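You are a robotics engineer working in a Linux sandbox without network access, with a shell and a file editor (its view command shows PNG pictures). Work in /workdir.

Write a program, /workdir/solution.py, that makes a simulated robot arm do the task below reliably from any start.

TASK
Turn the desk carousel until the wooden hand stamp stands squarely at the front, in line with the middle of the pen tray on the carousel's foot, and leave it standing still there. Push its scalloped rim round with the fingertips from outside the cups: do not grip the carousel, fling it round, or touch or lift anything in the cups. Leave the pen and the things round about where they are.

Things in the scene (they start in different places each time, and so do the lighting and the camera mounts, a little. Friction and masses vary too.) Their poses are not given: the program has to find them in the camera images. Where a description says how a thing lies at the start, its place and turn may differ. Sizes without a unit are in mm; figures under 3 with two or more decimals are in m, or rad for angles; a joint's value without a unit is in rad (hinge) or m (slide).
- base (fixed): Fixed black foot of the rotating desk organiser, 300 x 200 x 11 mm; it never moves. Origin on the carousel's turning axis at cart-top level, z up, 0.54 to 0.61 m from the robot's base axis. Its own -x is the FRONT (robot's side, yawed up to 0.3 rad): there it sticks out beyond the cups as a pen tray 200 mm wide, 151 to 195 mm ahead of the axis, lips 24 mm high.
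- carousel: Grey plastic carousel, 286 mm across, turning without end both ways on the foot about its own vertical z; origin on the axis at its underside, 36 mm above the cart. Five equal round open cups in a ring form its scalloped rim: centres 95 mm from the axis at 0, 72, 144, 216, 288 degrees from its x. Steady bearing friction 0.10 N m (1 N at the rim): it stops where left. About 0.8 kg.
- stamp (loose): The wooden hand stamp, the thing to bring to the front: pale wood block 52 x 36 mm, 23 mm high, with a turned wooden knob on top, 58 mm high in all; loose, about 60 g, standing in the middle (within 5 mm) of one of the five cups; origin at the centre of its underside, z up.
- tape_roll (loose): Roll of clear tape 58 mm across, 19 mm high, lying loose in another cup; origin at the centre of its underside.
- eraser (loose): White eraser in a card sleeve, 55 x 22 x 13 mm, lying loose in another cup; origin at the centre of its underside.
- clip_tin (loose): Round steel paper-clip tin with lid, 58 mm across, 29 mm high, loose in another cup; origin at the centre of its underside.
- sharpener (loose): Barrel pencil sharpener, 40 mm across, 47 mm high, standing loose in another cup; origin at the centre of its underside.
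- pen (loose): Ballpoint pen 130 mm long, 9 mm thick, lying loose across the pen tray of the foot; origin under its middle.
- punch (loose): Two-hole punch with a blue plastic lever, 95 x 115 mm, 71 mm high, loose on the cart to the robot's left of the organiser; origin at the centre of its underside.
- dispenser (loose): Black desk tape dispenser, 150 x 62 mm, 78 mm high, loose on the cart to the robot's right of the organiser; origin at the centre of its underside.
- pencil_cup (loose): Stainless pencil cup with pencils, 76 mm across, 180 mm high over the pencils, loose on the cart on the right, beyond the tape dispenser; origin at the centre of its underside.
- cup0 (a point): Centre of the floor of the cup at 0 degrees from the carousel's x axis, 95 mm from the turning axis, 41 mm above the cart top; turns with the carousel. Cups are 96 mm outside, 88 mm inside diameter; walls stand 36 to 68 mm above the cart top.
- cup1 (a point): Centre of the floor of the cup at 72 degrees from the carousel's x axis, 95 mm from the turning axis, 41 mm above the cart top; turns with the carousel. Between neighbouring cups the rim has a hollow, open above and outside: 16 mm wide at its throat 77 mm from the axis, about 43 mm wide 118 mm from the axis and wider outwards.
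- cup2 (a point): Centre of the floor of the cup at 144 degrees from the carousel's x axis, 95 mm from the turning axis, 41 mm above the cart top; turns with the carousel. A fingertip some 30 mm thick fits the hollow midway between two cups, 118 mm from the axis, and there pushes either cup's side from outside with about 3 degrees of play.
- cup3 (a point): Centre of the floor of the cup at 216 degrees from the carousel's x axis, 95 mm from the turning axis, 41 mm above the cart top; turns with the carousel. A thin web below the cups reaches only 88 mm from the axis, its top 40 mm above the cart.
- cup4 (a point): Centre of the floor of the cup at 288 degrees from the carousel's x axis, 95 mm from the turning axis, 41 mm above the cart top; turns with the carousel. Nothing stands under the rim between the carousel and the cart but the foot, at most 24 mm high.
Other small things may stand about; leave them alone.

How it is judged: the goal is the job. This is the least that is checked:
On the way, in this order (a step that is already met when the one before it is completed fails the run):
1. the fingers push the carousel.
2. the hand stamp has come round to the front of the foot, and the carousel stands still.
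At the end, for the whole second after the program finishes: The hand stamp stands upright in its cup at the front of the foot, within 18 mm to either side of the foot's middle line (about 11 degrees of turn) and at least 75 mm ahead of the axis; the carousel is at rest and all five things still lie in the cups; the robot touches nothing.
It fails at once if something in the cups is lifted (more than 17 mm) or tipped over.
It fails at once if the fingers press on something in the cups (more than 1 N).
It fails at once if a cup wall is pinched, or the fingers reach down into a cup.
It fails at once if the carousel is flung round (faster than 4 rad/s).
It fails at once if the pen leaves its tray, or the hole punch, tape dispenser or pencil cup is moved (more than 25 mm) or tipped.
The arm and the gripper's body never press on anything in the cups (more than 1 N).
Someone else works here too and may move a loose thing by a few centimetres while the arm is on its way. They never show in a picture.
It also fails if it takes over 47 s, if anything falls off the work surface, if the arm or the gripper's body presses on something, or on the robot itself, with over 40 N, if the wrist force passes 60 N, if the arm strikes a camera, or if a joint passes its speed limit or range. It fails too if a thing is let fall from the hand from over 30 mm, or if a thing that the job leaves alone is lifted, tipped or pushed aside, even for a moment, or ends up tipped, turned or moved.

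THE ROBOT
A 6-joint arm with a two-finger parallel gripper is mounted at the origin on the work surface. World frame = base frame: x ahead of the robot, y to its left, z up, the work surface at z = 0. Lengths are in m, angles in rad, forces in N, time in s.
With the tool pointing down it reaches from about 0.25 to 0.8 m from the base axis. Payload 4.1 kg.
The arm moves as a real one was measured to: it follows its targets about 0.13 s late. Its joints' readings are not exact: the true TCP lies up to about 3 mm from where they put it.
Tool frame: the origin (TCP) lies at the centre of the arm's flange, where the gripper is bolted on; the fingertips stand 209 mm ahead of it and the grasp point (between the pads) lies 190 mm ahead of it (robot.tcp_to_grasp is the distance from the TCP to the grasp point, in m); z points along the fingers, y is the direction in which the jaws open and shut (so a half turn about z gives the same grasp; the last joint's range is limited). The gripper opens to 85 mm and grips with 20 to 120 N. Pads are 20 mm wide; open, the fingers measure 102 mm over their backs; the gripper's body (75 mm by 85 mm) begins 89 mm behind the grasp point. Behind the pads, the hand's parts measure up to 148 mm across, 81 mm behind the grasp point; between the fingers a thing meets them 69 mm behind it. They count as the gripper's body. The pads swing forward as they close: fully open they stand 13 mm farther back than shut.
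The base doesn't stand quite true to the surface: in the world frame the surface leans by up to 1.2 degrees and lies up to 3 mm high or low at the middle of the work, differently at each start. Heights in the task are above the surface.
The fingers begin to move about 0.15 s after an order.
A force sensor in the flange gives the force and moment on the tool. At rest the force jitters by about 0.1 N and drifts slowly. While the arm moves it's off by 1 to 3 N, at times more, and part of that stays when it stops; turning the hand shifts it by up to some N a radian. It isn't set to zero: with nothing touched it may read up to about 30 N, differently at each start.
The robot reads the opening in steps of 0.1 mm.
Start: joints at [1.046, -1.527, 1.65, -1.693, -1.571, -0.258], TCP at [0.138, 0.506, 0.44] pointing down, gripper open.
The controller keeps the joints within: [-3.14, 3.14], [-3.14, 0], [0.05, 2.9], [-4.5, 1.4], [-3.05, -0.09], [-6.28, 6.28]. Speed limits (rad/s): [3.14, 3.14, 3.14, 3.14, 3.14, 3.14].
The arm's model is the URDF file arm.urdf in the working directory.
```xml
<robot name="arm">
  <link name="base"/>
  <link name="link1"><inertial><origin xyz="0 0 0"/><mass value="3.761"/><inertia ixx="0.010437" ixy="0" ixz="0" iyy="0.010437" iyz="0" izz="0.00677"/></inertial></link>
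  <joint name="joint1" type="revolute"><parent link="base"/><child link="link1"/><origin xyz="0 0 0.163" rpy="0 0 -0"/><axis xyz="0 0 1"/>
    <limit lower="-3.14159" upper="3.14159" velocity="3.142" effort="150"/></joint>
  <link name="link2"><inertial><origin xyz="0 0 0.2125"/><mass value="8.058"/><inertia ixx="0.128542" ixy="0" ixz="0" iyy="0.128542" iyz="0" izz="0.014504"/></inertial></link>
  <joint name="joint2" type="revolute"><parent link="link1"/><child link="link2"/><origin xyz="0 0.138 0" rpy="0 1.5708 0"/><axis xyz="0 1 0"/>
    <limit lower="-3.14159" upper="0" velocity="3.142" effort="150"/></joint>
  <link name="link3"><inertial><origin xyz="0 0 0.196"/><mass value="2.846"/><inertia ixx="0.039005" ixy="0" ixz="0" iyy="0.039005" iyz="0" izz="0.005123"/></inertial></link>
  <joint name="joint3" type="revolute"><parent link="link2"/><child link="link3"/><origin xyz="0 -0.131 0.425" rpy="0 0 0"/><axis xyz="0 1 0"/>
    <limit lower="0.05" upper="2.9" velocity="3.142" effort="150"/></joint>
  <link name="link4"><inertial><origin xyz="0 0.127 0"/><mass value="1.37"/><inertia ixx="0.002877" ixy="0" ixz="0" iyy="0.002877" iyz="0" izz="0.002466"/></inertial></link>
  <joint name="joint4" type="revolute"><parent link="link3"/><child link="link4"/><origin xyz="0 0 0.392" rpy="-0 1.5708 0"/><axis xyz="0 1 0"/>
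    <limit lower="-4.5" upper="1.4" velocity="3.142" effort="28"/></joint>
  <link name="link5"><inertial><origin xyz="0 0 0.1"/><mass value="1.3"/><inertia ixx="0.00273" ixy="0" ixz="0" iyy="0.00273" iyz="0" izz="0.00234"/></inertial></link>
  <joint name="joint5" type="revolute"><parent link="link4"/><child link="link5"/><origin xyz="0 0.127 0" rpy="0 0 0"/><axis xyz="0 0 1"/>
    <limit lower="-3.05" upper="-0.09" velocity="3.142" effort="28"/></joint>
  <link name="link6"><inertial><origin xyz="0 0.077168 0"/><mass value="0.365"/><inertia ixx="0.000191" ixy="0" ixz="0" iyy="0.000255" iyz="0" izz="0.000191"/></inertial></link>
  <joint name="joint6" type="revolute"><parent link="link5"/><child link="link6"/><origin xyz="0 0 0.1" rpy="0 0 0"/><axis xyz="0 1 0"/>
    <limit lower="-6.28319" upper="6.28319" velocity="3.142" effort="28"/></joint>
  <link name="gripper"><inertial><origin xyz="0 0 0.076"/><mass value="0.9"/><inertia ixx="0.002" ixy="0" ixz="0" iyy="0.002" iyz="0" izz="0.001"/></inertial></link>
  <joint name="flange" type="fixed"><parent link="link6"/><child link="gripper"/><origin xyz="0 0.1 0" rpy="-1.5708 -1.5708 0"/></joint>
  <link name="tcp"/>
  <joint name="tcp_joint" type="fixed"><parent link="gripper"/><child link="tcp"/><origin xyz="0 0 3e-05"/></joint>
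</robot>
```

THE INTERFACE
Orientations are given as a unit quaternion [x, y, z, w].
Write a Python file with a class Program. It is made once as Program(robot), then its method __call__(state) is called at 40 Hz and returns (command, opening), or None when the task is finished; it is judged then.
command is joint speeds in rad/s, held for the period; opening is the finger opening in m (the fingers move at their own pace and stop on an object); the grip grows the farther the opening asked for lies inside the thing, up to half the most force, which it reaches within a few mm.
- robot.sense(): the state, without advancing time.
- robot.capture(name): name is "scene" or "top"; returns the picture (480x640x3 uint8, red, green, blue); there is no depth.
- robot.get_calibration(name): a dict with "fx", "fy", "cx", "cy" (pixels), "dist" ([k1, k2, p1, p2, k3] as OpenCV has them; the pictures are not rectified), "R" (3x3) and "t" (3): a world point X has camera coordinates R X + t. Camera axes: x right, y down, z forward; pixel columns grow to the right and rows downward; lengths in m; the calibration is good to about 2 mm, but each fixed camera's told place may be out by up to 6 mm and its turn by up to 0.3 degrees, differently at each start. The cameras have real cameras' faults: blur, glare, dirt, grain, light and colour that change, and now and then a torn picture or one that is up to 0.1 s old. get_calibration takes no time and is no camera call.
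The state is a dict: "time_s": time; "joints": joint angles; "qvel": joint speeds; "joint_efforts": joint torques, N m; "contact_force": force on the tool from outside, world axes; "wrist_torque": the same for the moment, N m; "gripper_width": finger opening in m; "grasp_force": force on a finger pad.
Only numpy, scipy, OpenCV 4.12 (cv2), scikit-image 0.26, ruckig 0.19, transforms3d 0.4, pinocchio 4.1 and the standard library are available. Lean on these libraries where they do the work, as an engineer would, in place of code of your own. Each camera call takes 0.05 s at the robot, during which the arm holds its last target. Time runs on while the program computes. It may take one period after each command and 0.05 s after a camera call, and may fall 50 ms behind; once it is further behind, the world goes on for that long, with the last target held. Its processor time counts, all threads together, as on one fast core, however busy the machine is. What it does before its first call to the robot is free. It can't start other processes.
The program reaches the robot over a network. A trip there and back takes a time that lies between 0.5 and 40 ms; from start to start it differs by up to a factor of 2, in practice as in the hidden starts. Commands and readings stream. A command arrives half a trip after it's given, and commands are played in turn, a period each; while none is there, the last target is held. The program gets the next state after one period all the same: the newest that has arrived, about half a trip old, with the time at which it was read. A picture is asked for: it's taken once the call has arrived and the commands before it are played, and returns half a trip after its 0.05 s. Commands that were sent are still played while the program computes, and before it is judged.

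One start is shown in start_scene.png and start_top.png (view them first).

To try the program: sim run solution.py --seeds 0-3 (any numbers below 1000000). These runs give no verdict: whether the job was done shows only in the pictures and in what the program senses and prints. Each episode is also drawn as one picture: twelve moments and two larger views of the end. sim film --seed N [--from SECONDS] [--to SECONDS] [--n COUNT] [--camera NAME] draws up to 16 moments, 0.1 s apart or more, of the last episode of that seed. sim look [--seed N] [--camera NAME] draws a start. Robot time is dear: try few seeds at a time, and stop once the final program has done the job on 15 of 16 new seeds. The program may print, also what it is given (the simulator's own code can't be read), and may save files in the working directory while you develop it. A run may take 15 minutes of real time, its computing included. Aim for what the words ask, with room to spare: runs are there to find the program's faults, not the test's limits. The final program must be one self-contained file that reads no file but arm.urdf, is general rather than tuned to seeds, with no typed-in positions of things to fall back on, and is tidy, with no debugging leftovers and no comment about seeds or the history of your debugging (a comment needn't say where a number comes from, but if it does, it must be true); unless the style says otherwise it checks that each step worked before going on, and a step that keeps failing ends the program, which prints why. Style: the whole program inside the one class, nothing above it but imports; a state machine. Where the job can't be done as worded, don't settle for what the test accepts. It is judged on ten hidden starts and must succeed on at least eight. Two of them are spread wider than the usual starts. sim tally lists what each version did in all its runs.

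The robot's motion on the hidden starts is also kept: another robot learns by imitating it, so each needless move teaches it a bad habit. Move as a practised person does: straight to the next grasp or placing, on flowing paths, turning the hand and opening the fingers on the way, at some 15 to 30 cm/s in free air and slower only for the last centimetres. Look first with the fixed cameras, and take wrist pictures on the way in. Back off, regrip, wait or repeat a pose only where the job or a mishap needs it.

View /workdir/start_scene.png

View /workdir/start_top.png

```bash
cd /workdir; ls -la; sim --help; nproc; python -V
```

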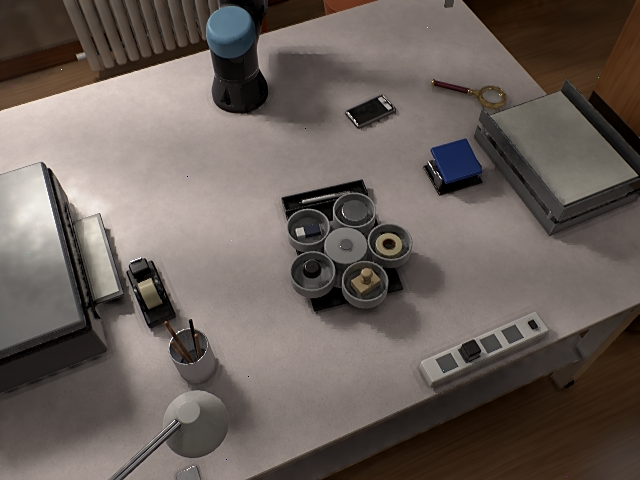

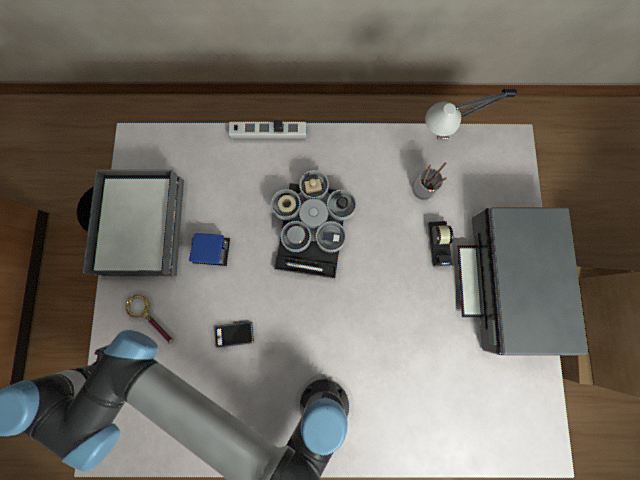

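```text
total 864
drwxr-xr-x  3 agent agent   4096 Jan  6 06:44 .
drwxr-xr-x 23 root  root    4096 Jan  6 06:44 ..
-rw-r--r--  1 agent agent   2852 Jan  1  1970 arm.urdf
drwxr-xr-x  2 agent agent   4096 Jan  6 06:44 pics
-rw-r--r--  1 agent agent 383137 Jan  1  1970 start_scene.png
-rw-r--r--  1 agent agent 482139 Jan  1  1970 start_top.png
usage: sim [-h] {run,look,film,tally} ...

positional arguments:
  {run,look,film,tally}

options:
  -h, --help            show this help message and exit
4
Python 3.13.15
```

```bash
cd /workdir; for c in run look film tally; do sim $c --help; done; ls pics; python -c "
import cv2
a=cv2.imread('start_scene.png')[160:330,260:430];b=cv2.imread('start_top.png')[155:291,245:381]
cv2.imwrite('z.png',cv2.hconcat([cv2.resize(a,(850,850),interpolation=cv2.INTER_CUBIC),cv2.resize(b,(850,850),interpolation=cv2.INTER_CUBIC)]))"
```

View /workdir/z.png

```text
usage: sim run [-h] [--seeds SEEDS] [--film] program

positional arguments:
  program

options:
  -h, --help     show this help message and exit
  --seeds SEEDS
  --film
usage: sim look [-h] [--seed SEED] [--camera CAMERA]

options:
  -h, --help       show this help message and exit
  --seed SEED
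  --camera CAMERA
usage: sim film [-h] [--seed SEED] [--from START] [--to STOP] [--n N]
                [--camera CAMERA]

options:
  -h, --help       show this help message and exit
  --seed SEED
  --from START
  --to STOP
  --n N
  --camera CAMERA
usage: sim tally [-h] [program]

positional arguments:
  program

options:
  -h, --help  show this help message and exit
```

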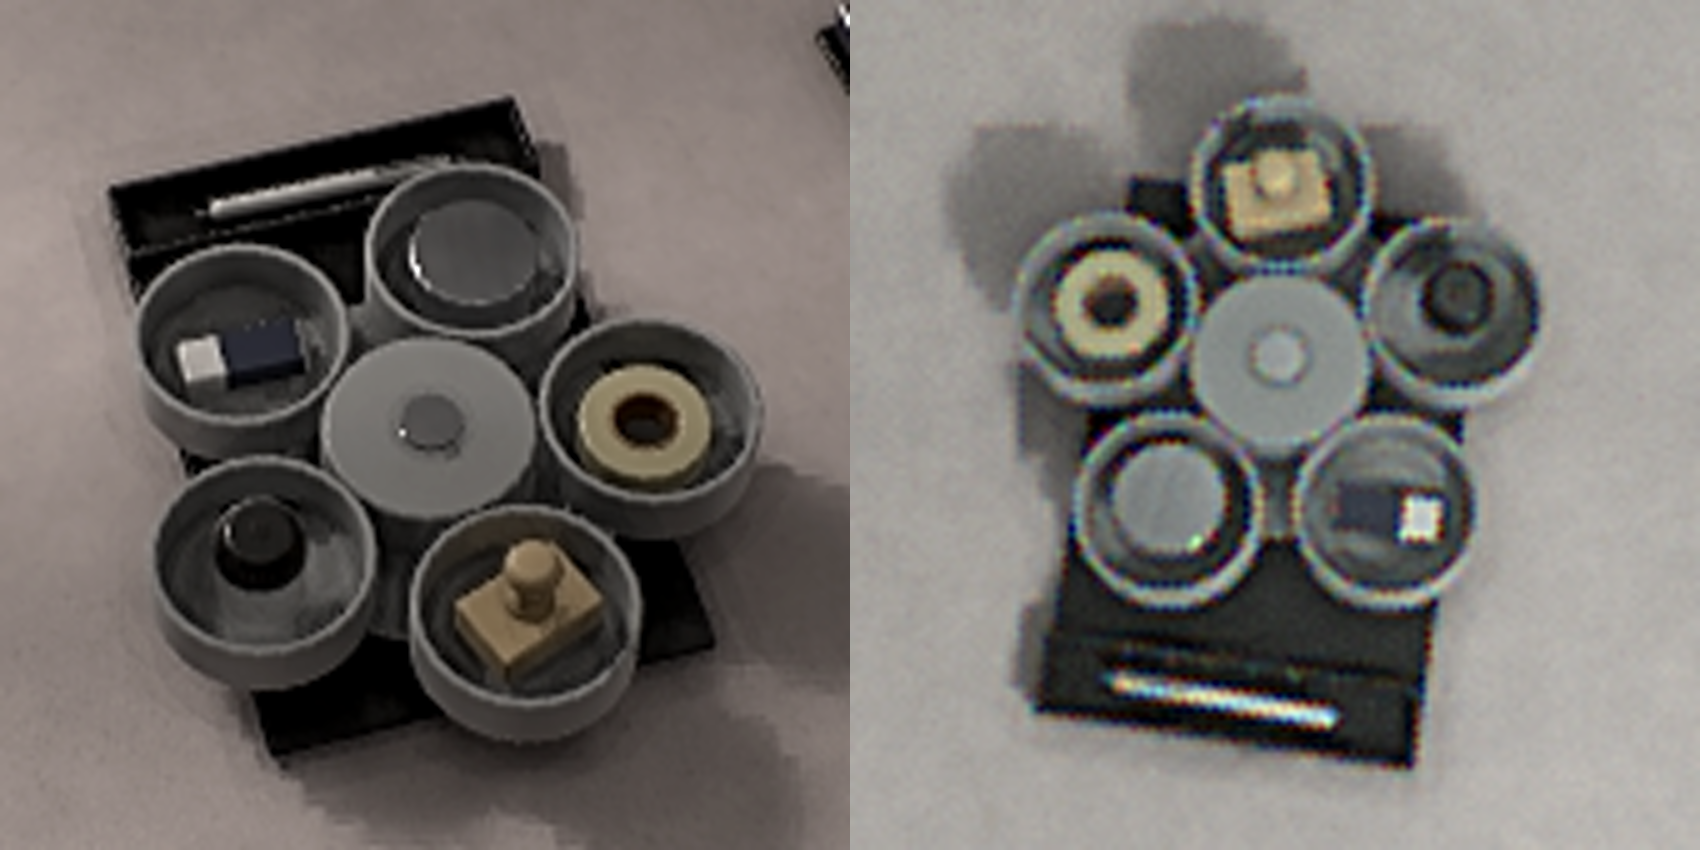

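```bash
cd /workdir; mkdir -p data; cat > grab.py <<'E'
import numpy as np, pickle, glob
class Program:
    def __init__(s, robot):
        s.r=robot
    def __call__(s, st):
        d={'st':st}
        for n in ('scene','top'):
            d[n]=[s.r.capture(n) for _ in range(3)]
            d[n+'_cal']=s.r.get_calibration(n)
        k=int(st['joints'][0]*1e9)%100000
        import time
        fn='data/g_%d.pkl'%(time.time_ns())
        pickle.dump(d,open(fn,'wb'))
        print(fn, st, s.r.sense()['time_s'], s.r.tcp_to_grasp, d['scene_cal'], d['top_cal'])
        return None
E
time sim run grab.py --seeds 0-1; ls data pics
```

```text
seed 0: ran (1.6 s)
  peaks (forces smoothed over 0.04 s; joint_speed as a share of its limit): {'wrist_N': 0.03, 'joint_speed': 0.0}
  printed:
    data/g_1799217915809297489.pkl {'time_s': 0.0, 'joints': array([ 1.045896, -1.527096,  1.649604, -1.6932  , -1.5708  , -0.258108]), 'qvel': array([ 0.00043023, -0.00022853, -0.00049182, -0.00020102, -0.0001868 ,
            0.00019593]), 'joint_efforts': array([ 1.88274661e-02, -2.50491435e+01, -2.29195579e+01, -2.53085218e+00,
           -2.18966901e-02,  1.19268737e-02]), 'contact_force': array([  7.28993317,  13.96710363, -23.39208157]), 'wrist_torque': array([ 0.36341602, -0.4422947 , -0.14940311]), 'grasp_force': 0.0, 'gripper_width': 0.08542799999999999} 0.3 0.1897 {'fx': 616.6666666666666, 'fy': 616.6666666666666, 'cx': 319.5, 'cy': 239.5, 'dist': array([0., 0., 0., 0., 0.]), 'R': array([[ 0.3730383 ,  0.92771505,  0.01368277],
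           [ 0.77967495, -0.30544848, -0.54663351],
           [-0.50294075,  0.21458335, -0.83726017]]), 't': array([-0.20020211, -0.3860863 ,  1.68017403])} {'fx': 366.35, 'fy': 366.46, 'cx': 321.98, 'cy': 233.03, 'dist': array([-0.0326 ,  0.03686, -0.00016, -0.00024, -0.01284]), 'R': array([[-0.02551349, -0.99958605, -0.01329607],
           [-0.97785859,  0.02771797, -0.20742298],
           [ 0.20770566,  0.0077096 , -0.97816099]]), 't': array([-0.00186998,  0.54847892,  1.08603831])}
seed 1: ran (1.6 s)
  peaks (forces smoothed over 0.04 s; joint_speed as a share of its limit): {'wrist_N': 0.03, 'joint_speed': 0.0}
  printed:
    data/g_1799217914652997265.pkl {'time_s': 0.0, 'joints': array([ 1.045896, -1.527096,  1.649604, -1.6932  , -1.5708  , -0.258096]), 'qvel': array([-2.51141105e-05,  3.36725669e-04, -6.16944862e-04, -2.78909732e-04,
            8.82151151e-04,  2.11048683e-04]), 'joint_efforts': array([-4.71300722e-01, -2.43223414e+01, -2.29810854e+01, -2.55780652e+00,
           -2.11653053e-03,  2.78178588e-02]), 'contact_force': array([  2.06773604, -13.34672433,  -6.03281385]), 'wrist_torque': array([-0.1407569 ,  0.05090419, -0.14043437]), 'grasp_force': 0.0, 'gripper_width': 0.08542799999999999} 0.3 0.1897 {'fx': 616.6666666666666, 'fy': 616.6666666666666, 'cx': 319.5, 'cy': 239.5, 'dist': array([0., 0., 0., 0., 0.]), 'R': array([[ 0.40324841,  0.91508986, -0.00112453],
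           [ 0.75045984, -0.33140436, -0.57182268],
           [-0.52364181,  0.22974267, -0.82037647]]), 't': array([-0.22553999, -0.37420447,  1.66230384])} {'fx': 366.35, 'fy': 366.46, 'cx': 321.98, 'cy': 233.03, 'dist': array([-0.0326 ,  0.03686, -0.00016, -0.00024, -0.01284]), 'R': array([[-4.01865543e-02, -9.99161922e-01, -7.77776816e-03],
           [-9.79047065e-01,  4.09303261e-02, -1.99478200e-01],
           [ 1.99629368e-01, -4.01540424e-04, -9.79871397e-01]]), 't': array([0.02141574, 0.54513212, 1.11180818])}
2 run
data:
g_1799217914652997265.pkl
g_1799217915809297489.pkl

pics:

real	0m10.647s
user	0m0.040s
sys	0m0.007s
```

```bash
cd /workdir; sed -i "s/print(fn, .*/print(fn)/" grab.py; sim run grab.py --seeds 2-23 | grep -E "seed|pkl" | paste - - ; ls pics; cat > mont.py <<'E'
import pickle,glob,cv2,numpy as np
fs=sorted(glob.glob('data/g_*.pkl'))
for n,box in (('scene',(130,350,230,450)),('top',(130,310,230,410))):
    T=[]
    for i,f in enumerate(fs):
        d=pickle.load(open(f,'rb'));im=d[n][0][box[0]:box[1],box[2]:box[3],::-1]
        im=cv2.resize(im,(320,320),interpolation=cv2.INTER_CUBIC);cv2.putText(im,str(i),(5,20),0,.7,(0,0,255),2);T.append(im)
    cv2.imwrite(n+'_m.png',cv2.vconcat([cv2.hconcat(T[i:i+6]) for i in range(0,24,6)]))
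E
python mont.py
```

View /workdir/scene_m.png

View /workdir/top_m.png

```text
seed 2: ran (1.6 s)	    data/g_1799217935553854729.pkl
seed 3: ran (1.61 s)	    data/g_1799217935240797582.pkl
seed 4: ran (1.61 s)	    data/g_1799217934454282151.pkl
seed 5: ran (1.6 s)	    data/g_1799217935342011228.pkl
seed 6: ran (1.6 s)	    data/g_1799217946125110706.pkl
seed 7: ran (1.6 s)	    data/g_1799217946049402337.pkl
seed 8: ran (1.61 s)	    data/g_1799217949128435950.pkl
seed 9: ran (1.6 s)	    data/g_1799217948551665469.pkl
seed 10: ran (1.6 s)	    data/g_1799217959669975451.pkl
seed 11: ran (1.6 s)	    data/g_1799217958044703458.pkl
seed 12: ran (1.61 s)	    data/g_1799217960579285559.pkl
seed 13: ran (1.61 s)	    data/g_1799217963264271452.pkl
seed 14: ran (1.6 s)	    data/g_1799217968868443811.pkl
seed 15: ran (1.6 s)	    data/g_1799217972498164588.pkl
seed 16: ran (1.6 s)	    data/g_1799217973567785648.pkl
seed 17: ran (1.6 s)	    data/g_1799217976230637809.pkl
seed 18: ran (1.6 s)	    data/g_1799217981274457925.pkl
seed 19: ran (1.6 s)	    data/g_1799217985916083174.pkl
seed 20: ran (1.6 s)	    data/g_1799217986059150736.pkl
seed 21: ran (1.61 s)	    data/g_1799217988325299239.pkl
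seed 22: ran (1.61 s)	    data/g_1799217993645501299.pkl
seed 23: ran (1.6 s)	    data/g_1799217997540445870.pkl
```

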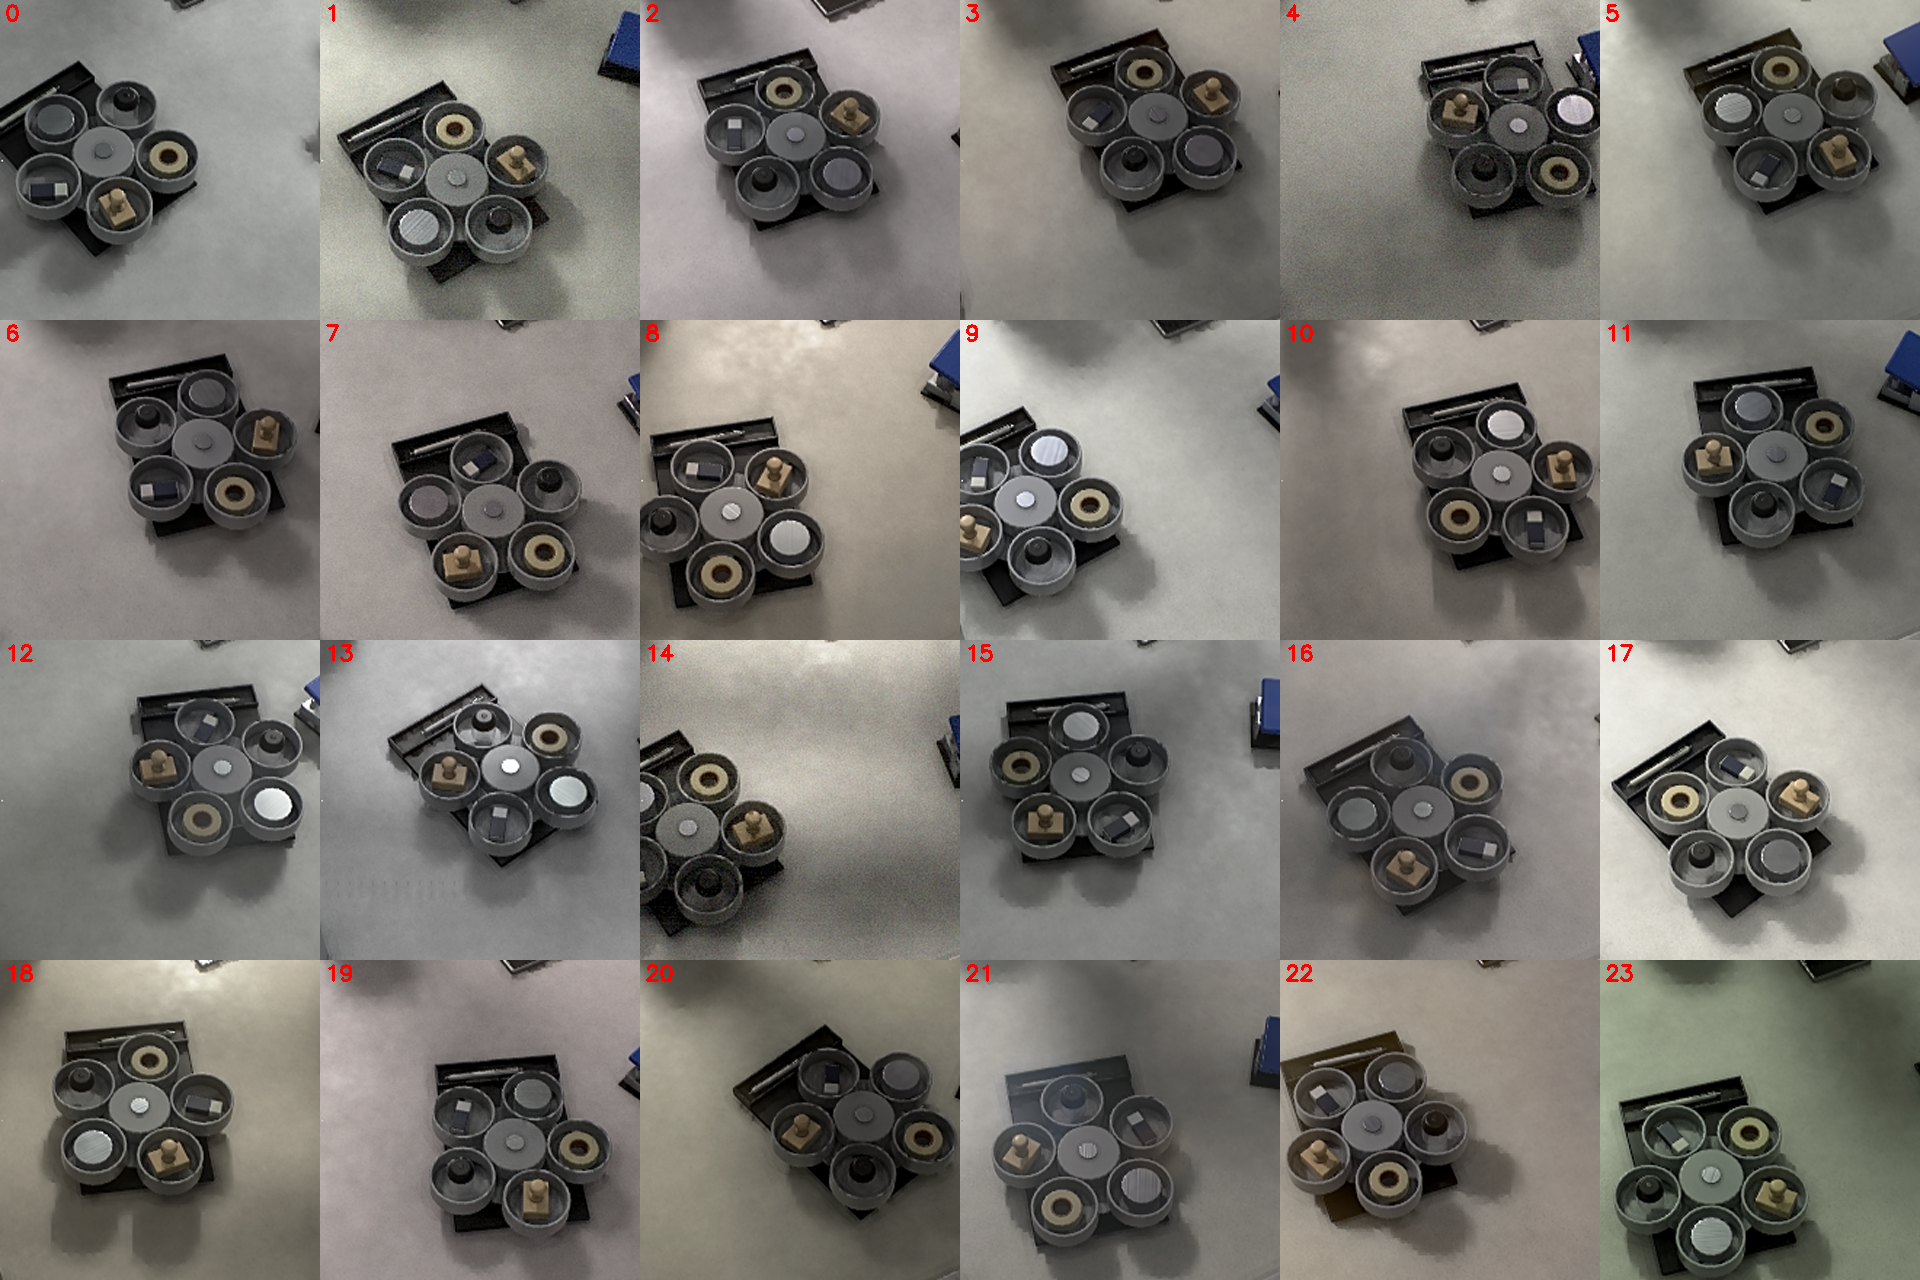

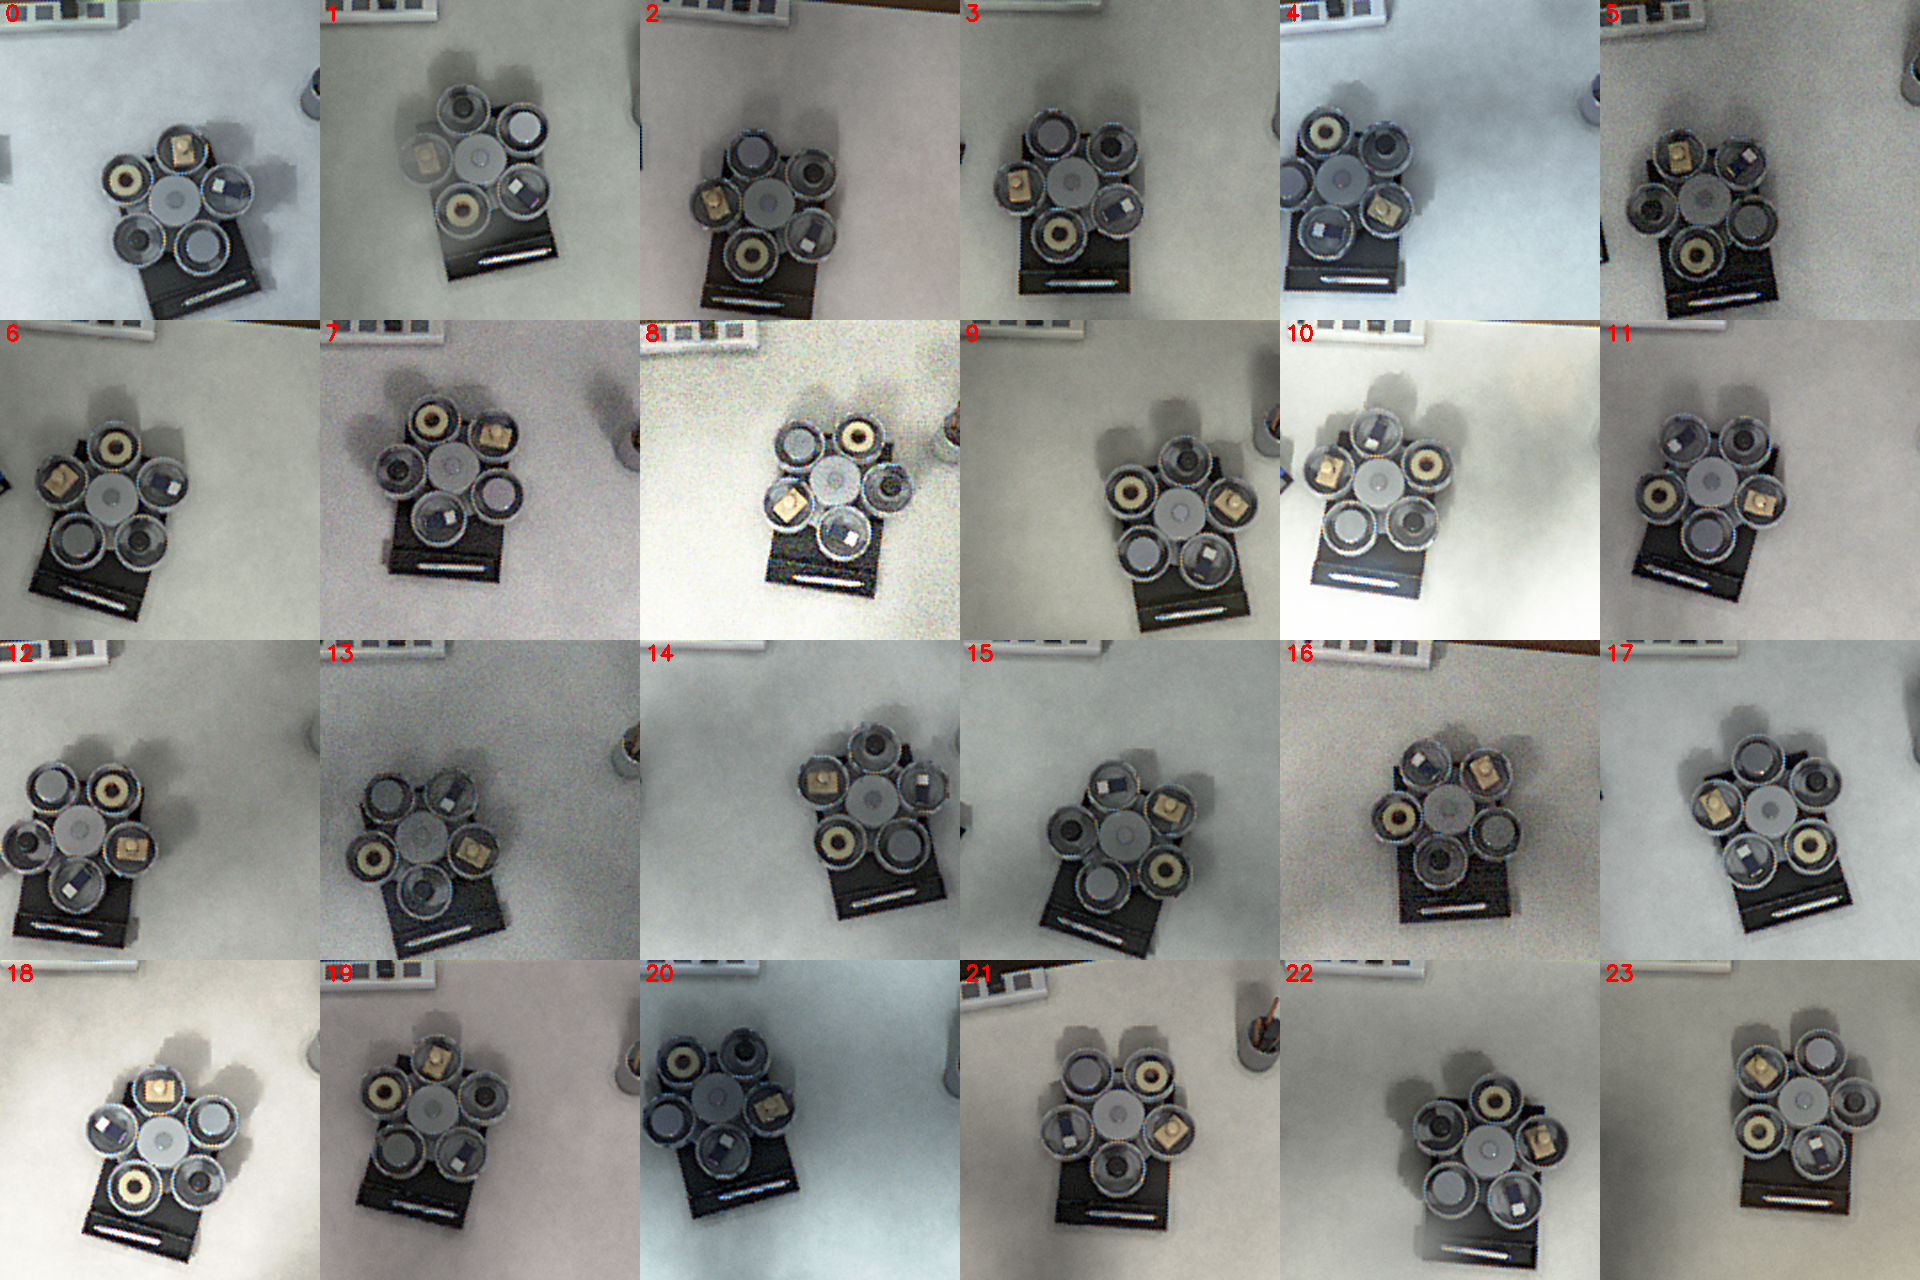

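```bash
cd /workdir; cat > vis.py <<'E'
import cv2, numpy as np
from scipy import ndimage, optimize
class V:
    CUP_RING=0.095; RIM_RADIUS=0.046; RIM_Z=0.068; PITCH=2*np.pi/5
    def project(self,cal,xy,z):
        xy=np.asarray(xy)
        X=np.stack([xy.real,xy.imag,np.broadcast_to(z,xy.shape)],-1)@cal['R'].T+cal['t']
        x,y=X[...,0]/X[...,2],X[...,1]/X[...,2]
        k1,k2,p1,p2,k3=cal['dist'];r2=x*x+y*y;g=1+r2*(k1+r2*(k2+r2*k3))
        return (cal['fx']*(x*g+2*p1*x*y+p2*(r2+2*x*x))+cal['cx'], cal['fy']*(y*g+p1*(r2+2*y*y)+2*p2*x*y)+cal['cy'])
    def sample(self,img,cal,xy,z):
        u,v=self.project(cal,xy,z)
        out=cv2.remap(img,u.reshape(len(u),-1).astype(np.float32),v.reshape(len(v),-1).astype(np.float32),cv2.INTER_LINEAR,borderMode=cv2.BORDER_REPLICATE)
        return out.reshape(u.shape+img.shape[2:])
    def shade(self,pic):
        return np.log(cv2.GaussianBlur(cv2.cvtColor(pic,cv2.COLOR_RGB2GRAY).astype(np.float32),(0,0),0.6)+20)
    def ringmap(self,sh,cal,grid,step):
        flat=self.sample(sh,cal,grid,self.RIM_Z)
        ridge=np.clip(flat-cv2.GaussianBlur(flat,(0,0),0.004/step),-.1,.1)*10
        n=int(0.056/step);k=np.arange(-n,n+1)*step
        ring=np.exp(-0.5*((np.hypot(*np.meshgrid(k,k))-self.RIM_RADIUS)/0.0015)**2)
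        return cv2.filter2D(ridge,-1,(ring/ring.sum()).astype(np.float32))
E
cat > t1.py <<'E'
import pickle,glob,time
from vis import *
v=V();step=.002
xs=np.arange(.25,.85,step);ys=np.arange(-.45,.45,step);grid=xs[:,None]+1j*ys[None]
T=[];res=[]
for i,f in enumerate(sorted(glob.glob('data/g_*.pkl'))):
  d=pickle.load(open(f,'rb'))
  for j in range(3):
    o=[]
    for n in ('scene','top'):
        t=time.process_time()
        cal=d[n+'_cal'];sh=v.shade(d[n][j]);m=v.ringmap(sh,cal,grid,step)
        best=(-1,);P=50
        for th in np.radians(np.arange(0,72,1.5)):
            s=0
            for c in v.CUP_RING*np.exp(1j*(th+v.PITCH*np.arange(5)))/step:
                a,b=P+round(c.real),P+round(c.imag);s=s+m[a:a+m.shape[0]-2*P,b:b+m.shape[1]-2*P]
            k=np.unravel_index(s.argmax(),s.shape)
            if s[k]>best[0]:best=(s[k],grid[k[0]+P,k[1]+P],th)
        def sc(p):
            c=(p[0]+1j*p[1]+v.CUP_RING*np.exp(1j*(p[2]*10+v.PITCH*np.arange(5)))-grid[0,0])/step
            return ndimage.map_coordinates(ms,[c.real,c.imag],prefilter=False)
        ms=ndimage.spline_filter(m)
        p0=np.array([best[1].real,best[1].imag,best[2]/10])
        r=optimize.minimize(lambda p:-sc(p).mean(),p0,method='Nelder-Mead',options=dict(initial_simplex=p0+np.vstack([np.zeros(3),np.eye(3)*.002]),xatol=1e-4,fatol=1e-3))
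        ax=r.x[0]+1j*r.x[1];th=r.x[2]*10
        # foot
        yaws=np.radians(np.arange(-50,50,.25));C=-cal['R'].T@cal['t']
        e=np.exp(1j*yaws)[:,None]
        pts=np.r_[-.195+1j*np.linspace(-.095,.095,30),np.linspace(-.19,-.10,15)+.1j,np.linspace(-.19,-.10,15)-.1j]
        nr=np.r_[[-1]*30,[1j]*15,[-1j]*15];top=np.where(pts.real<-.151,.024,.011)
        W=ax+e*pts;N=e*nr
        z=np.where(((C[0]+1j*C[1]-W)/N).real>0,0,top)
        con=np.clip(v.sample(sh,cal,W+.003*N,z)-v.sample(sh,cal,W-.003*N,z),-1,1.5).mean(1)
        yaw=yaws[con.argmax()]
        o.append((ax,th,yaw,-r.fun,con.max(),sc(r.x).min(),time.process_time()-t))
        if j==0 and i<12:
            im=cv2.resize(d[n][j][...,::-1],None,fx=4,fy=4,interpolation=cv2.INTER_CUBIC)
            cs=(ax+v.CUP_RING*np.exp(1j*(th+v.PITCH*np.arange(5))))[:,None]+.046*np.exp(1j*np.linspace(0,6.28,20))
            for uu,vv in (v.project(cal,cs,.068),v.project(cal,W[con.argmax()],z[con.argmax()])):
                for a,b in zip(uu.ravel(),vv.ravel()):cv2.circle(im,(round(a*4+1.5),round(b*4+1.5)),1,(0,0,255),-1)
            a,b=v.project(cal,ax-.03,.05);a,b=int(a*4),int(b*4);h=340 if n=='scene' else 260
            T.append(cv2.resize(im[b-h:b+h,a-h:a+h],(480,480),interpolation=cv2.INTER_AREA))
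    a,b=o
    print(i,j,np.round(a[0],3),'d mm',np.round((a[0]-b[0])*1e3,1),'th %.1f d %.1f'%(np.degrees(a[1]),np.degrees(a[1]-b[1])),'yaw %.1f d %.1f'%(np.degrees(a[2]),np.degrees(a[2]-b[2])),np.round(a[3:],2),np.round(b[3:],2))
    res.append((f,j,o))
pickle.dump(res,open('res.pkl','wb'))
cv2.imwrite('z.png',cv2.vconcat([cv2.hconcat(T[i:i+4]) for i in range(0,12,4)]))
E
python t1.py
```

View /workdir/z.png

```text
0 0 (0.522-0.027j) d mm (9.3-9j) th 62.9 d 0.0 yaw 15.5 d -0.5 [0.82 1.01 0.72 0.1 ] [0.8  0.64 0.68 0.07]
0 1 (0.522-0.027j) d mm (9.3-9j) th 62.9 d 0.0 yaw 15.5 d -0.5 [0.82 1.02 0.72 0.07] [0.8  0.64 0.68 0.06]
0 2 (0.522-0.027j) d mm (9.3-9j) th 62.9 d -0.0 yaw 15.5 d -0.5 [0.82 1.02 0.72 0.06] [0.8  0.64 0.68 0.06]
1 0 (0.576-0.007j) d mm (-13.8+3.3j) th 17.0 d 0.2 yaw 10.8 d 0.3 [0.7  0.85 0.55 0.06] [0.66 0.48 0.31 0.07]
1 1 (0.576-0.007j) d mm (-13.8+3.3j) th 16.9 d 0.2 yaw 10.8 d 0.3 [0.7  0.84 0.53 0.05] [0.66 0.48 0.31 0.05]
1 2 (0.576-0.007j) d mm (-13.8+3.2j) th 16.9 d 0.2 yaw 10.8 d 0.3 [0.7  0.83 0.53 0.06] [0.66 0.48 0.31 0.05]
2 0 (0.5+0.066j) d mm (-4.5+3.2j) th 23.1 d 0.4 yaw -1.5 d 0.5 [0.66 1.04 0.46 0.05] [0.69 0.65 0.57 0.05]
2 1 (0.5+0.066j) d mm (-4.6+3.2j) th 23.1 d 0.4 yaw -1.5 d 0.5 [0.66 1.05 0.46 0.05] [0.69 0.65 0.57 0.05]
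2 2 (0.5+0.066j) d mm (-4.6+3.2j) th 23.2 d 0.4 yaw -1.5 d 0.5 [0.66 1.04 0.46 0.05] [0.69 0.65 0.57 0.05]
3 0 (0.528+0.103j) d mm (4.1+1.1j) th 24.7 d 0.6 yaw 3.0 d 1.3 [0.71 0.34 0.54 0.05] [0.73 0.54 0.64 0.05]
3 1 (0.528+0.103j) d mm (4.1+1.1j) th 24.7 d 0.7 yaw 3.0 d 1.3 [0.71 0.33 0.54 0.05] [0.74 0.54 0.65 0.05]
3 2 (0.528+0.103j) d mm (4.1+1.1j) th 24.7 d 0.6 yaw 3.0 d 1.3 [0.71 0.33 0.54 0.05] [0.73 0.55 0.64 0.05]
4 0 (0.561+0.163j) d mm (-0.9-1.4j) th 14.8 d 0.8 yaw -7.0 d 1.0 [0.72 0.76 0.67 0.06] [0.64 0.49 0.5  0.07]
4 1 (0.561+0.163j) d mm (-0.8-1.4j) th 14.8 d 0.8 yaw -7.0 d 1.0 [0.72 0.76 0.65 0.05] [0.64 0.49 0.5  0.06]
4 2 (0.561+0.163j) d mm (-0.9-1.4j) th 14.8 d 0.8 yaw -7.0 d 1.0 [0.72 0.75 0.65 0.05] [0.64 0.49 0.49 0.06]
5 0 (0.525+0.099j) d mm (-6+4.9j) th 23.6 d 0.7 yaw 3.7 d 0.0 [0.71 0.54 0.49 0.06] [0.72 0.69 0.58 0.05]
5 1 (0.525+0.099j) d mm (-5.9+4.8j) th 23.6 d 0.7 yaw 3.7 d -0.3 [0.71 0.55 0.49 0.05] [0.71 0.7  0.57 0.06]
5 2 (0.525+0.099j) d mm (-5.9+4.8j) th 23.6 d 0.6 yaw 3.7 d 0.0 [0.71 0.55 0.48 0.08] [0.72 0.7  0.59 0.04]
6 0 (0.537+0.106j) d mm (-2.8+6.1j) th 4.7 d -0.2 yaw -10.0 d 0.3 [0.75 0.73 0.47 0.06] [0.77 0.62 0.57 0.05]
6 1 (0.537+0.106j) d mm (-2.8+6j) th 4.7 d -0.1 yaw -10.0 d 0.3 [0.75 0.73 0.47 0.06] [0.77 0.62 0.57 0.05]
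6 2 (0.537+0.106j) d mm (-2.8+6j) th 4.7 d -0.2 yaw -10.0 d 0.3 [0.75 0.73 0.47 0.05] [0.77 0.62 0.57 0.06]
7 0 (0.621+0.04j) d mm (4.3+2j) th 22.2 d 0.1 yaw -4.5 d 0.5 [0.78 1.09 0.62 0.06] [0.81 0.74 0.74 0.06]
7 1 (0.621+0.04j) d mm (4.3+2.1j) th 22.2 d 0.1 yaw -4.5 d 0.5 [0.78 1.09 0.62 0.06] [0.8  0.73 0.72 0.05]
7 2 (0.621+0.04j) d mm (4.3+2j) th 22.2 d 0.1 yaw -4.5 d 0.5 [0.78 1.09 0.61 0.05] [0.81 0.73 0.72 0.06]
8 0 (0.587-0.064j) d mm (-6.9+1.6j) th 41.8 d -0.0 yaw -10.8 d 0.2 [0.81 0.89 0.72 0.06] [0.72 0.58 0.62 0.06]
8 1 (0.587-0.064j) d mm (-6.9+1.7j) th 41.8 d 0.0 yaw -10.8 d 0.0 [0.81 0.9  0.72 0.06] [0.72 0.57 0.61 0.06]
8 2 (0.587-0.064j) d mm (-6.9+1.6j) th 41.8 d -0.1 yaw -10.8 d 0.0 [0.81 0.91 0.72 0.06] [0.72 0.58 0.58 0.05]
9 0 (0.541-0.12j) d mm (10.2-0.3j) th 66.4 d -0.1 yaw 10.5 d 0.0 [0.84 0.68 0.83 0.06] [0.81 0.65 0.72 0.06]
9 1 (0.541-0.12j) d mm (10.2-0.3j) th 66.5 d -0.0 yaw 10.5 d 0.0 [0.84 0.68 0.83 0.05] [0.81 0.65 0.72 0.06]
9 2 (0.541-0.12j) d mm (10.2-0.3j) th 66.5 d -0.0 yaw 10.5 d 0.0 [0.84 0.68 0.83 0.06] [0.81 0.65 0.72 0.06]
10 0 (0.575+0.121j) d mm (5.7-4.7j) th 7.5 d -0.1 yaw -4.0 d 0.3 [0.82 0.54 0.77 0.05] [0.68 0.33 0.54 0.05]
10 1 (0.575+0.121j) d mm (5.7-4.6j) th 7.5 d -0.1 yaw -4.0 d 0.3 [0.82 0.54 0.77 0.05] [0.68 0.38 0.52 0.05]
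10 2 (0.575+0.121j) d mm (5.7-4.7j) th 7.5 d -0.1 yaw -4.2 d 0.2 [0.82 0.54 0.77 0.05] [0.68 0.39 0.54 0.05]
11 0 (0.566+0.081j) d mm (4+6.8j) th 34.7 d 0.0 yaw -13.5 d 0.8 [0.77 1.01 0.61 0.05] [0.75 0.76 0.59 0.05]
11 1 (0.566+0.081j) d mm (4.1+6.9j) th 34.6 d 0.0 yaw -13.5 d 0.8 [0.76 1.01 0.61 0.05] [0.75 0.75 0.58 0.05]
11 2 (0.566+0.081j) d mm (4.1+6.9j) th 34.6 d 0.0 yaw -13.5 d 0.8 [0.77 1.   0.61 0.04] [0.74 0.75 0.56 0.05]
12 0 (0.55+0.132j) d mm (8.2-5.5j) th 29.7 d 0.3 yaw -9.5 d 1.0 [0.72 0.29 0.61 0.04] [0.8  0.55 0.75 0.05]
12 1 (0.55+0.132j) d mm (8.2-5.5j) th 29.7 d 0.3 yaw -9.5 d 1.0 [0.72 0.29 0.61 0.05] [0.8  0.56 0.75 0.05]
12 2 (0.55+0.132j) d mm (8.3-5.5j) th 29.7 d 0.3 yaw -9.5 d 1.0 [0.72 0.29 0.61 0.05] [0.8  0.55 0.75 0.05]
13 0 (0.514+0.105j) d mm (-4.3-2.6j) th 39.4 d 0.2 yaw 16.2 d 0.8 [0.7  0.59 0.59 0.06] [0.69 0.73 0.47 0.06]
13 1 (0.514+0.105j) d mm (-4.2-2.5j) th 39.4 d 0.3 yaw 16.2 d 1.0 [0.7  0.59 0.59 0.07] [0.69 0.73 0.49 0.06]
13 2 (0.514+0.105j) d mm (-4.2-2.5j) th 39.4 d 0.3 yaw 16.2 d 0.8 [0.7  0.59 0.59 0.06] [0.68 0.72 0.45 0.06]
14 0 (0.571-0.13j) d mm (1.2-0.7j) th 70.4 d 0.3 yaw 13.5 d 0.0 [0.8  0.58 0.73 0.06] [0.69 0.69 0.46 0.05]
14 1 (0.571-0.13j) d mm (1.2-0.7j) th 70.4 d 0.3 yaw 13.5 d 0.0 [0.8  0.58 0.73 0.05] [0.69 0.68 0.47 0.05]
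14 2 (0.571-0.13j) d mm (1.2-0.6j) th 70.4 d 0.3 yaw 13.5 d 0.0 [0.8  0.58 0.73 0.05] [0.69 0.68 0.47 0.05]
15 0 (0.513+0.006j) d mm (5.2-1.9j) th 14.9 d 0.4 yaw -16.0 d -0.3 [0.74 0.64 0.68 0.05] [0.64 0.63 0.5  0.06]
15 1 (0.513+0.006j) d mm (5.2-1.9j) th 15.0 d 0.5 yaw -16.0 d -0.5 [0.74 0.64 0.68 0.05] [0.65 0.64 0.5  0.05]
15 2 (0.513+0.006j) d mm (5.2-1.9j) th 14.9 d 0.4 yaw -16.0 d -0.3 [0.74 0.64 0.68 0.05] [0.64 0.64 0.49 0.05]
16 0 (0.588+0.006j) d mm (7.3+10.5j) th 32.3 d -0.0 yaw 9.5 d 0.0 [0.74 0.57 0.65 0.05] [0.76 0.62 0.62 0.05]
16 1 (0.588+0.006j) d mm (7.1+10.5j) th 32.3 d -0.0 yaw 9.5 d 0.0 [0.74 0.58 0.65 0.05] [0.75 0.64 0.59 0.06]
16 2 (0.588+0.006j) d mm (7.2+10.4j) th 32.3 d -0.1 yaw 9.5 d 0.0 [0.74 0.58 0.65 0.06] [0.75 0.63 0.6  0.06]
17 0 (0.566-0.003j) d mm (10.9-6.1j) th 14.7 d 0.5 yaw 16.2 d 0.5 [0.76 0.54 0.65 0.05] [0.81 0.64 0.77 0.04]
17 1 (0.566-0.003j) d mm (10.9-6.1j) th 14.7 d 0.5 yaw 16.0 d 0.3 [0.76 0.54 0.65 0.05] [0.8  0.64 0.77 0.06]
17 2 (0.566-0.003j) d mm (10.9-6.1j) th 14.7 d 0.5 yaw 16.2 d 0.5 [0.76 0.54 0.65 0.05] [0.8  0.64 0.77 0.06]
18 0 (0.532+0.011j) d mm (6.3+1.4j) th 6.1 d 0.0 yaw -14.3 d -0.3 [0.8  0.25 0.77 0.05] [0.81 0.56 0.69 0.05]
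18 1 (0.532+0.011j) d mm (6.4+1.5j) th 6.1 d 0.0 yaw -14.3 d -0.3 [0.8  0.25 0.76 0.05] [0.81 0.55 0.68 0.05]
18 2 (0.532+0.011j) d mm (6.4+1.5j) th 6.1 d 0.0 yaw -14.3 d -0.3 [0.8  0.25 0.76 0.06] [0.81 0.55 0.69 0.06]
19 0 (0.611+0.073j) d mm (-8.4-3.2j) th 67.4 d 0.1 yaw -15.2 d 0.5 [0.76 0.66 0.65 0.05] [0.72 0.5  0.64 0.05]
19 1 (0.611+0.073j) d mm (-8.4-3.2j) th 67.4 d 0.1 yaw -15.2 d 0.5 [0.76 0.66 0.65 0.05] [0.72 0.5  0.65 0.06]
19 2 (0.611+0.073j) d mm (-8.4-3.2j) th 67.4 d 0.1 yaw -15.2 d 0.3 [0.77 0.66 0.65 0.05] [0.72 0.5  0.65 0.06]
20 0 (0.62+0.131j) d mm (5.7+0.3j) th 43.4 d -0.0 yaw 17.2 d 1.2 [0.72 0.61 0.67 0.06] [0.65 0.58 0.44 0.06]
20 1 (0.62+0.131j) d mm (5.7+0.3j) th 43.4 d 0.0 yaw 17.2 d 1.2 [0.72 0.61 0.67 0.06] [0.65 0.56 0.42 0.05]
20 2 (0.62+0.131j) d mm (5.7+0.3j) th 43.4 d -0.0 yaw 17.2 d 1.2 [0.72 0.61 0.67 0.05] [0.65 0.58 0.43 0.04]
21 0 (0.608-0.02j) d mm (-6.1-3.3j) th 25.6 d -0.2 yaw -14.0 d 0.3 [0.71 0.41 0.64 0.05] [0.74 0.71 0.68 0.05]
21 1 (0.608-0.02j) d mm (-6.1-3.3j) th 25.6 d -0.2 yaw -14.0 d 0.3 [0.71 0.41 0.64 0.05] [0.74 0.71 0.68 0.05]
21 2 (0.608-0.02j) d mm (-6.1-3.3j) th 25.6 d -0.2 yaw -14.0 d 0.3 [0.71 0.41 0.64 0.05] [0.74 0.71 0.68 0.05]
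22 0 (0.53-0.069j) d mm (-2+6.5j) th 66.6 d -0.2 yaw -1.8 d 0.7 [0.81 0.61 0.76 0.05] [0.82 0.53 0.76 0.06]
22 1 (0.53-0.069j) d mm (-2+6.4j) th 66.6 d -0.3 yaw -1.8 d 0.7 [0.81 0.61 0.76 0.06] [0.82 0.54 0.76 0.05]
22 2 (0.53-0.069j) d mm (-2+6.5j) th 66.6 d -0.3 yaw -1.8 d 0.7 [0.81 0.61 0.76 0.06] [0.82 0.54 0.77 0.07]
23 0 (0.601-0.071j) d mm (-3.8+9.2j) th 53.1 d 0.0 yaw -2.8 d 1.0 [0.82 0.66 0.79 0.06] [0.77 0.6  0.66 0.06]
23 1 (0.601-0.071j) d mm (-3.7+9.2j) th 53.1 d 0.0 yaw -2.8 d 1.0 [0.82 0.66 0.79 0.05] [0.77 0.6  0.66 0.05]
23 2 (0.601-0.071j) d mm (-3.7+9.2j) th 53.1 d 0.0 yaw -2.8 d 1.0 [0.82 0.66 0.79 0.05] [0.77 0.6  0.66 0.05]
```

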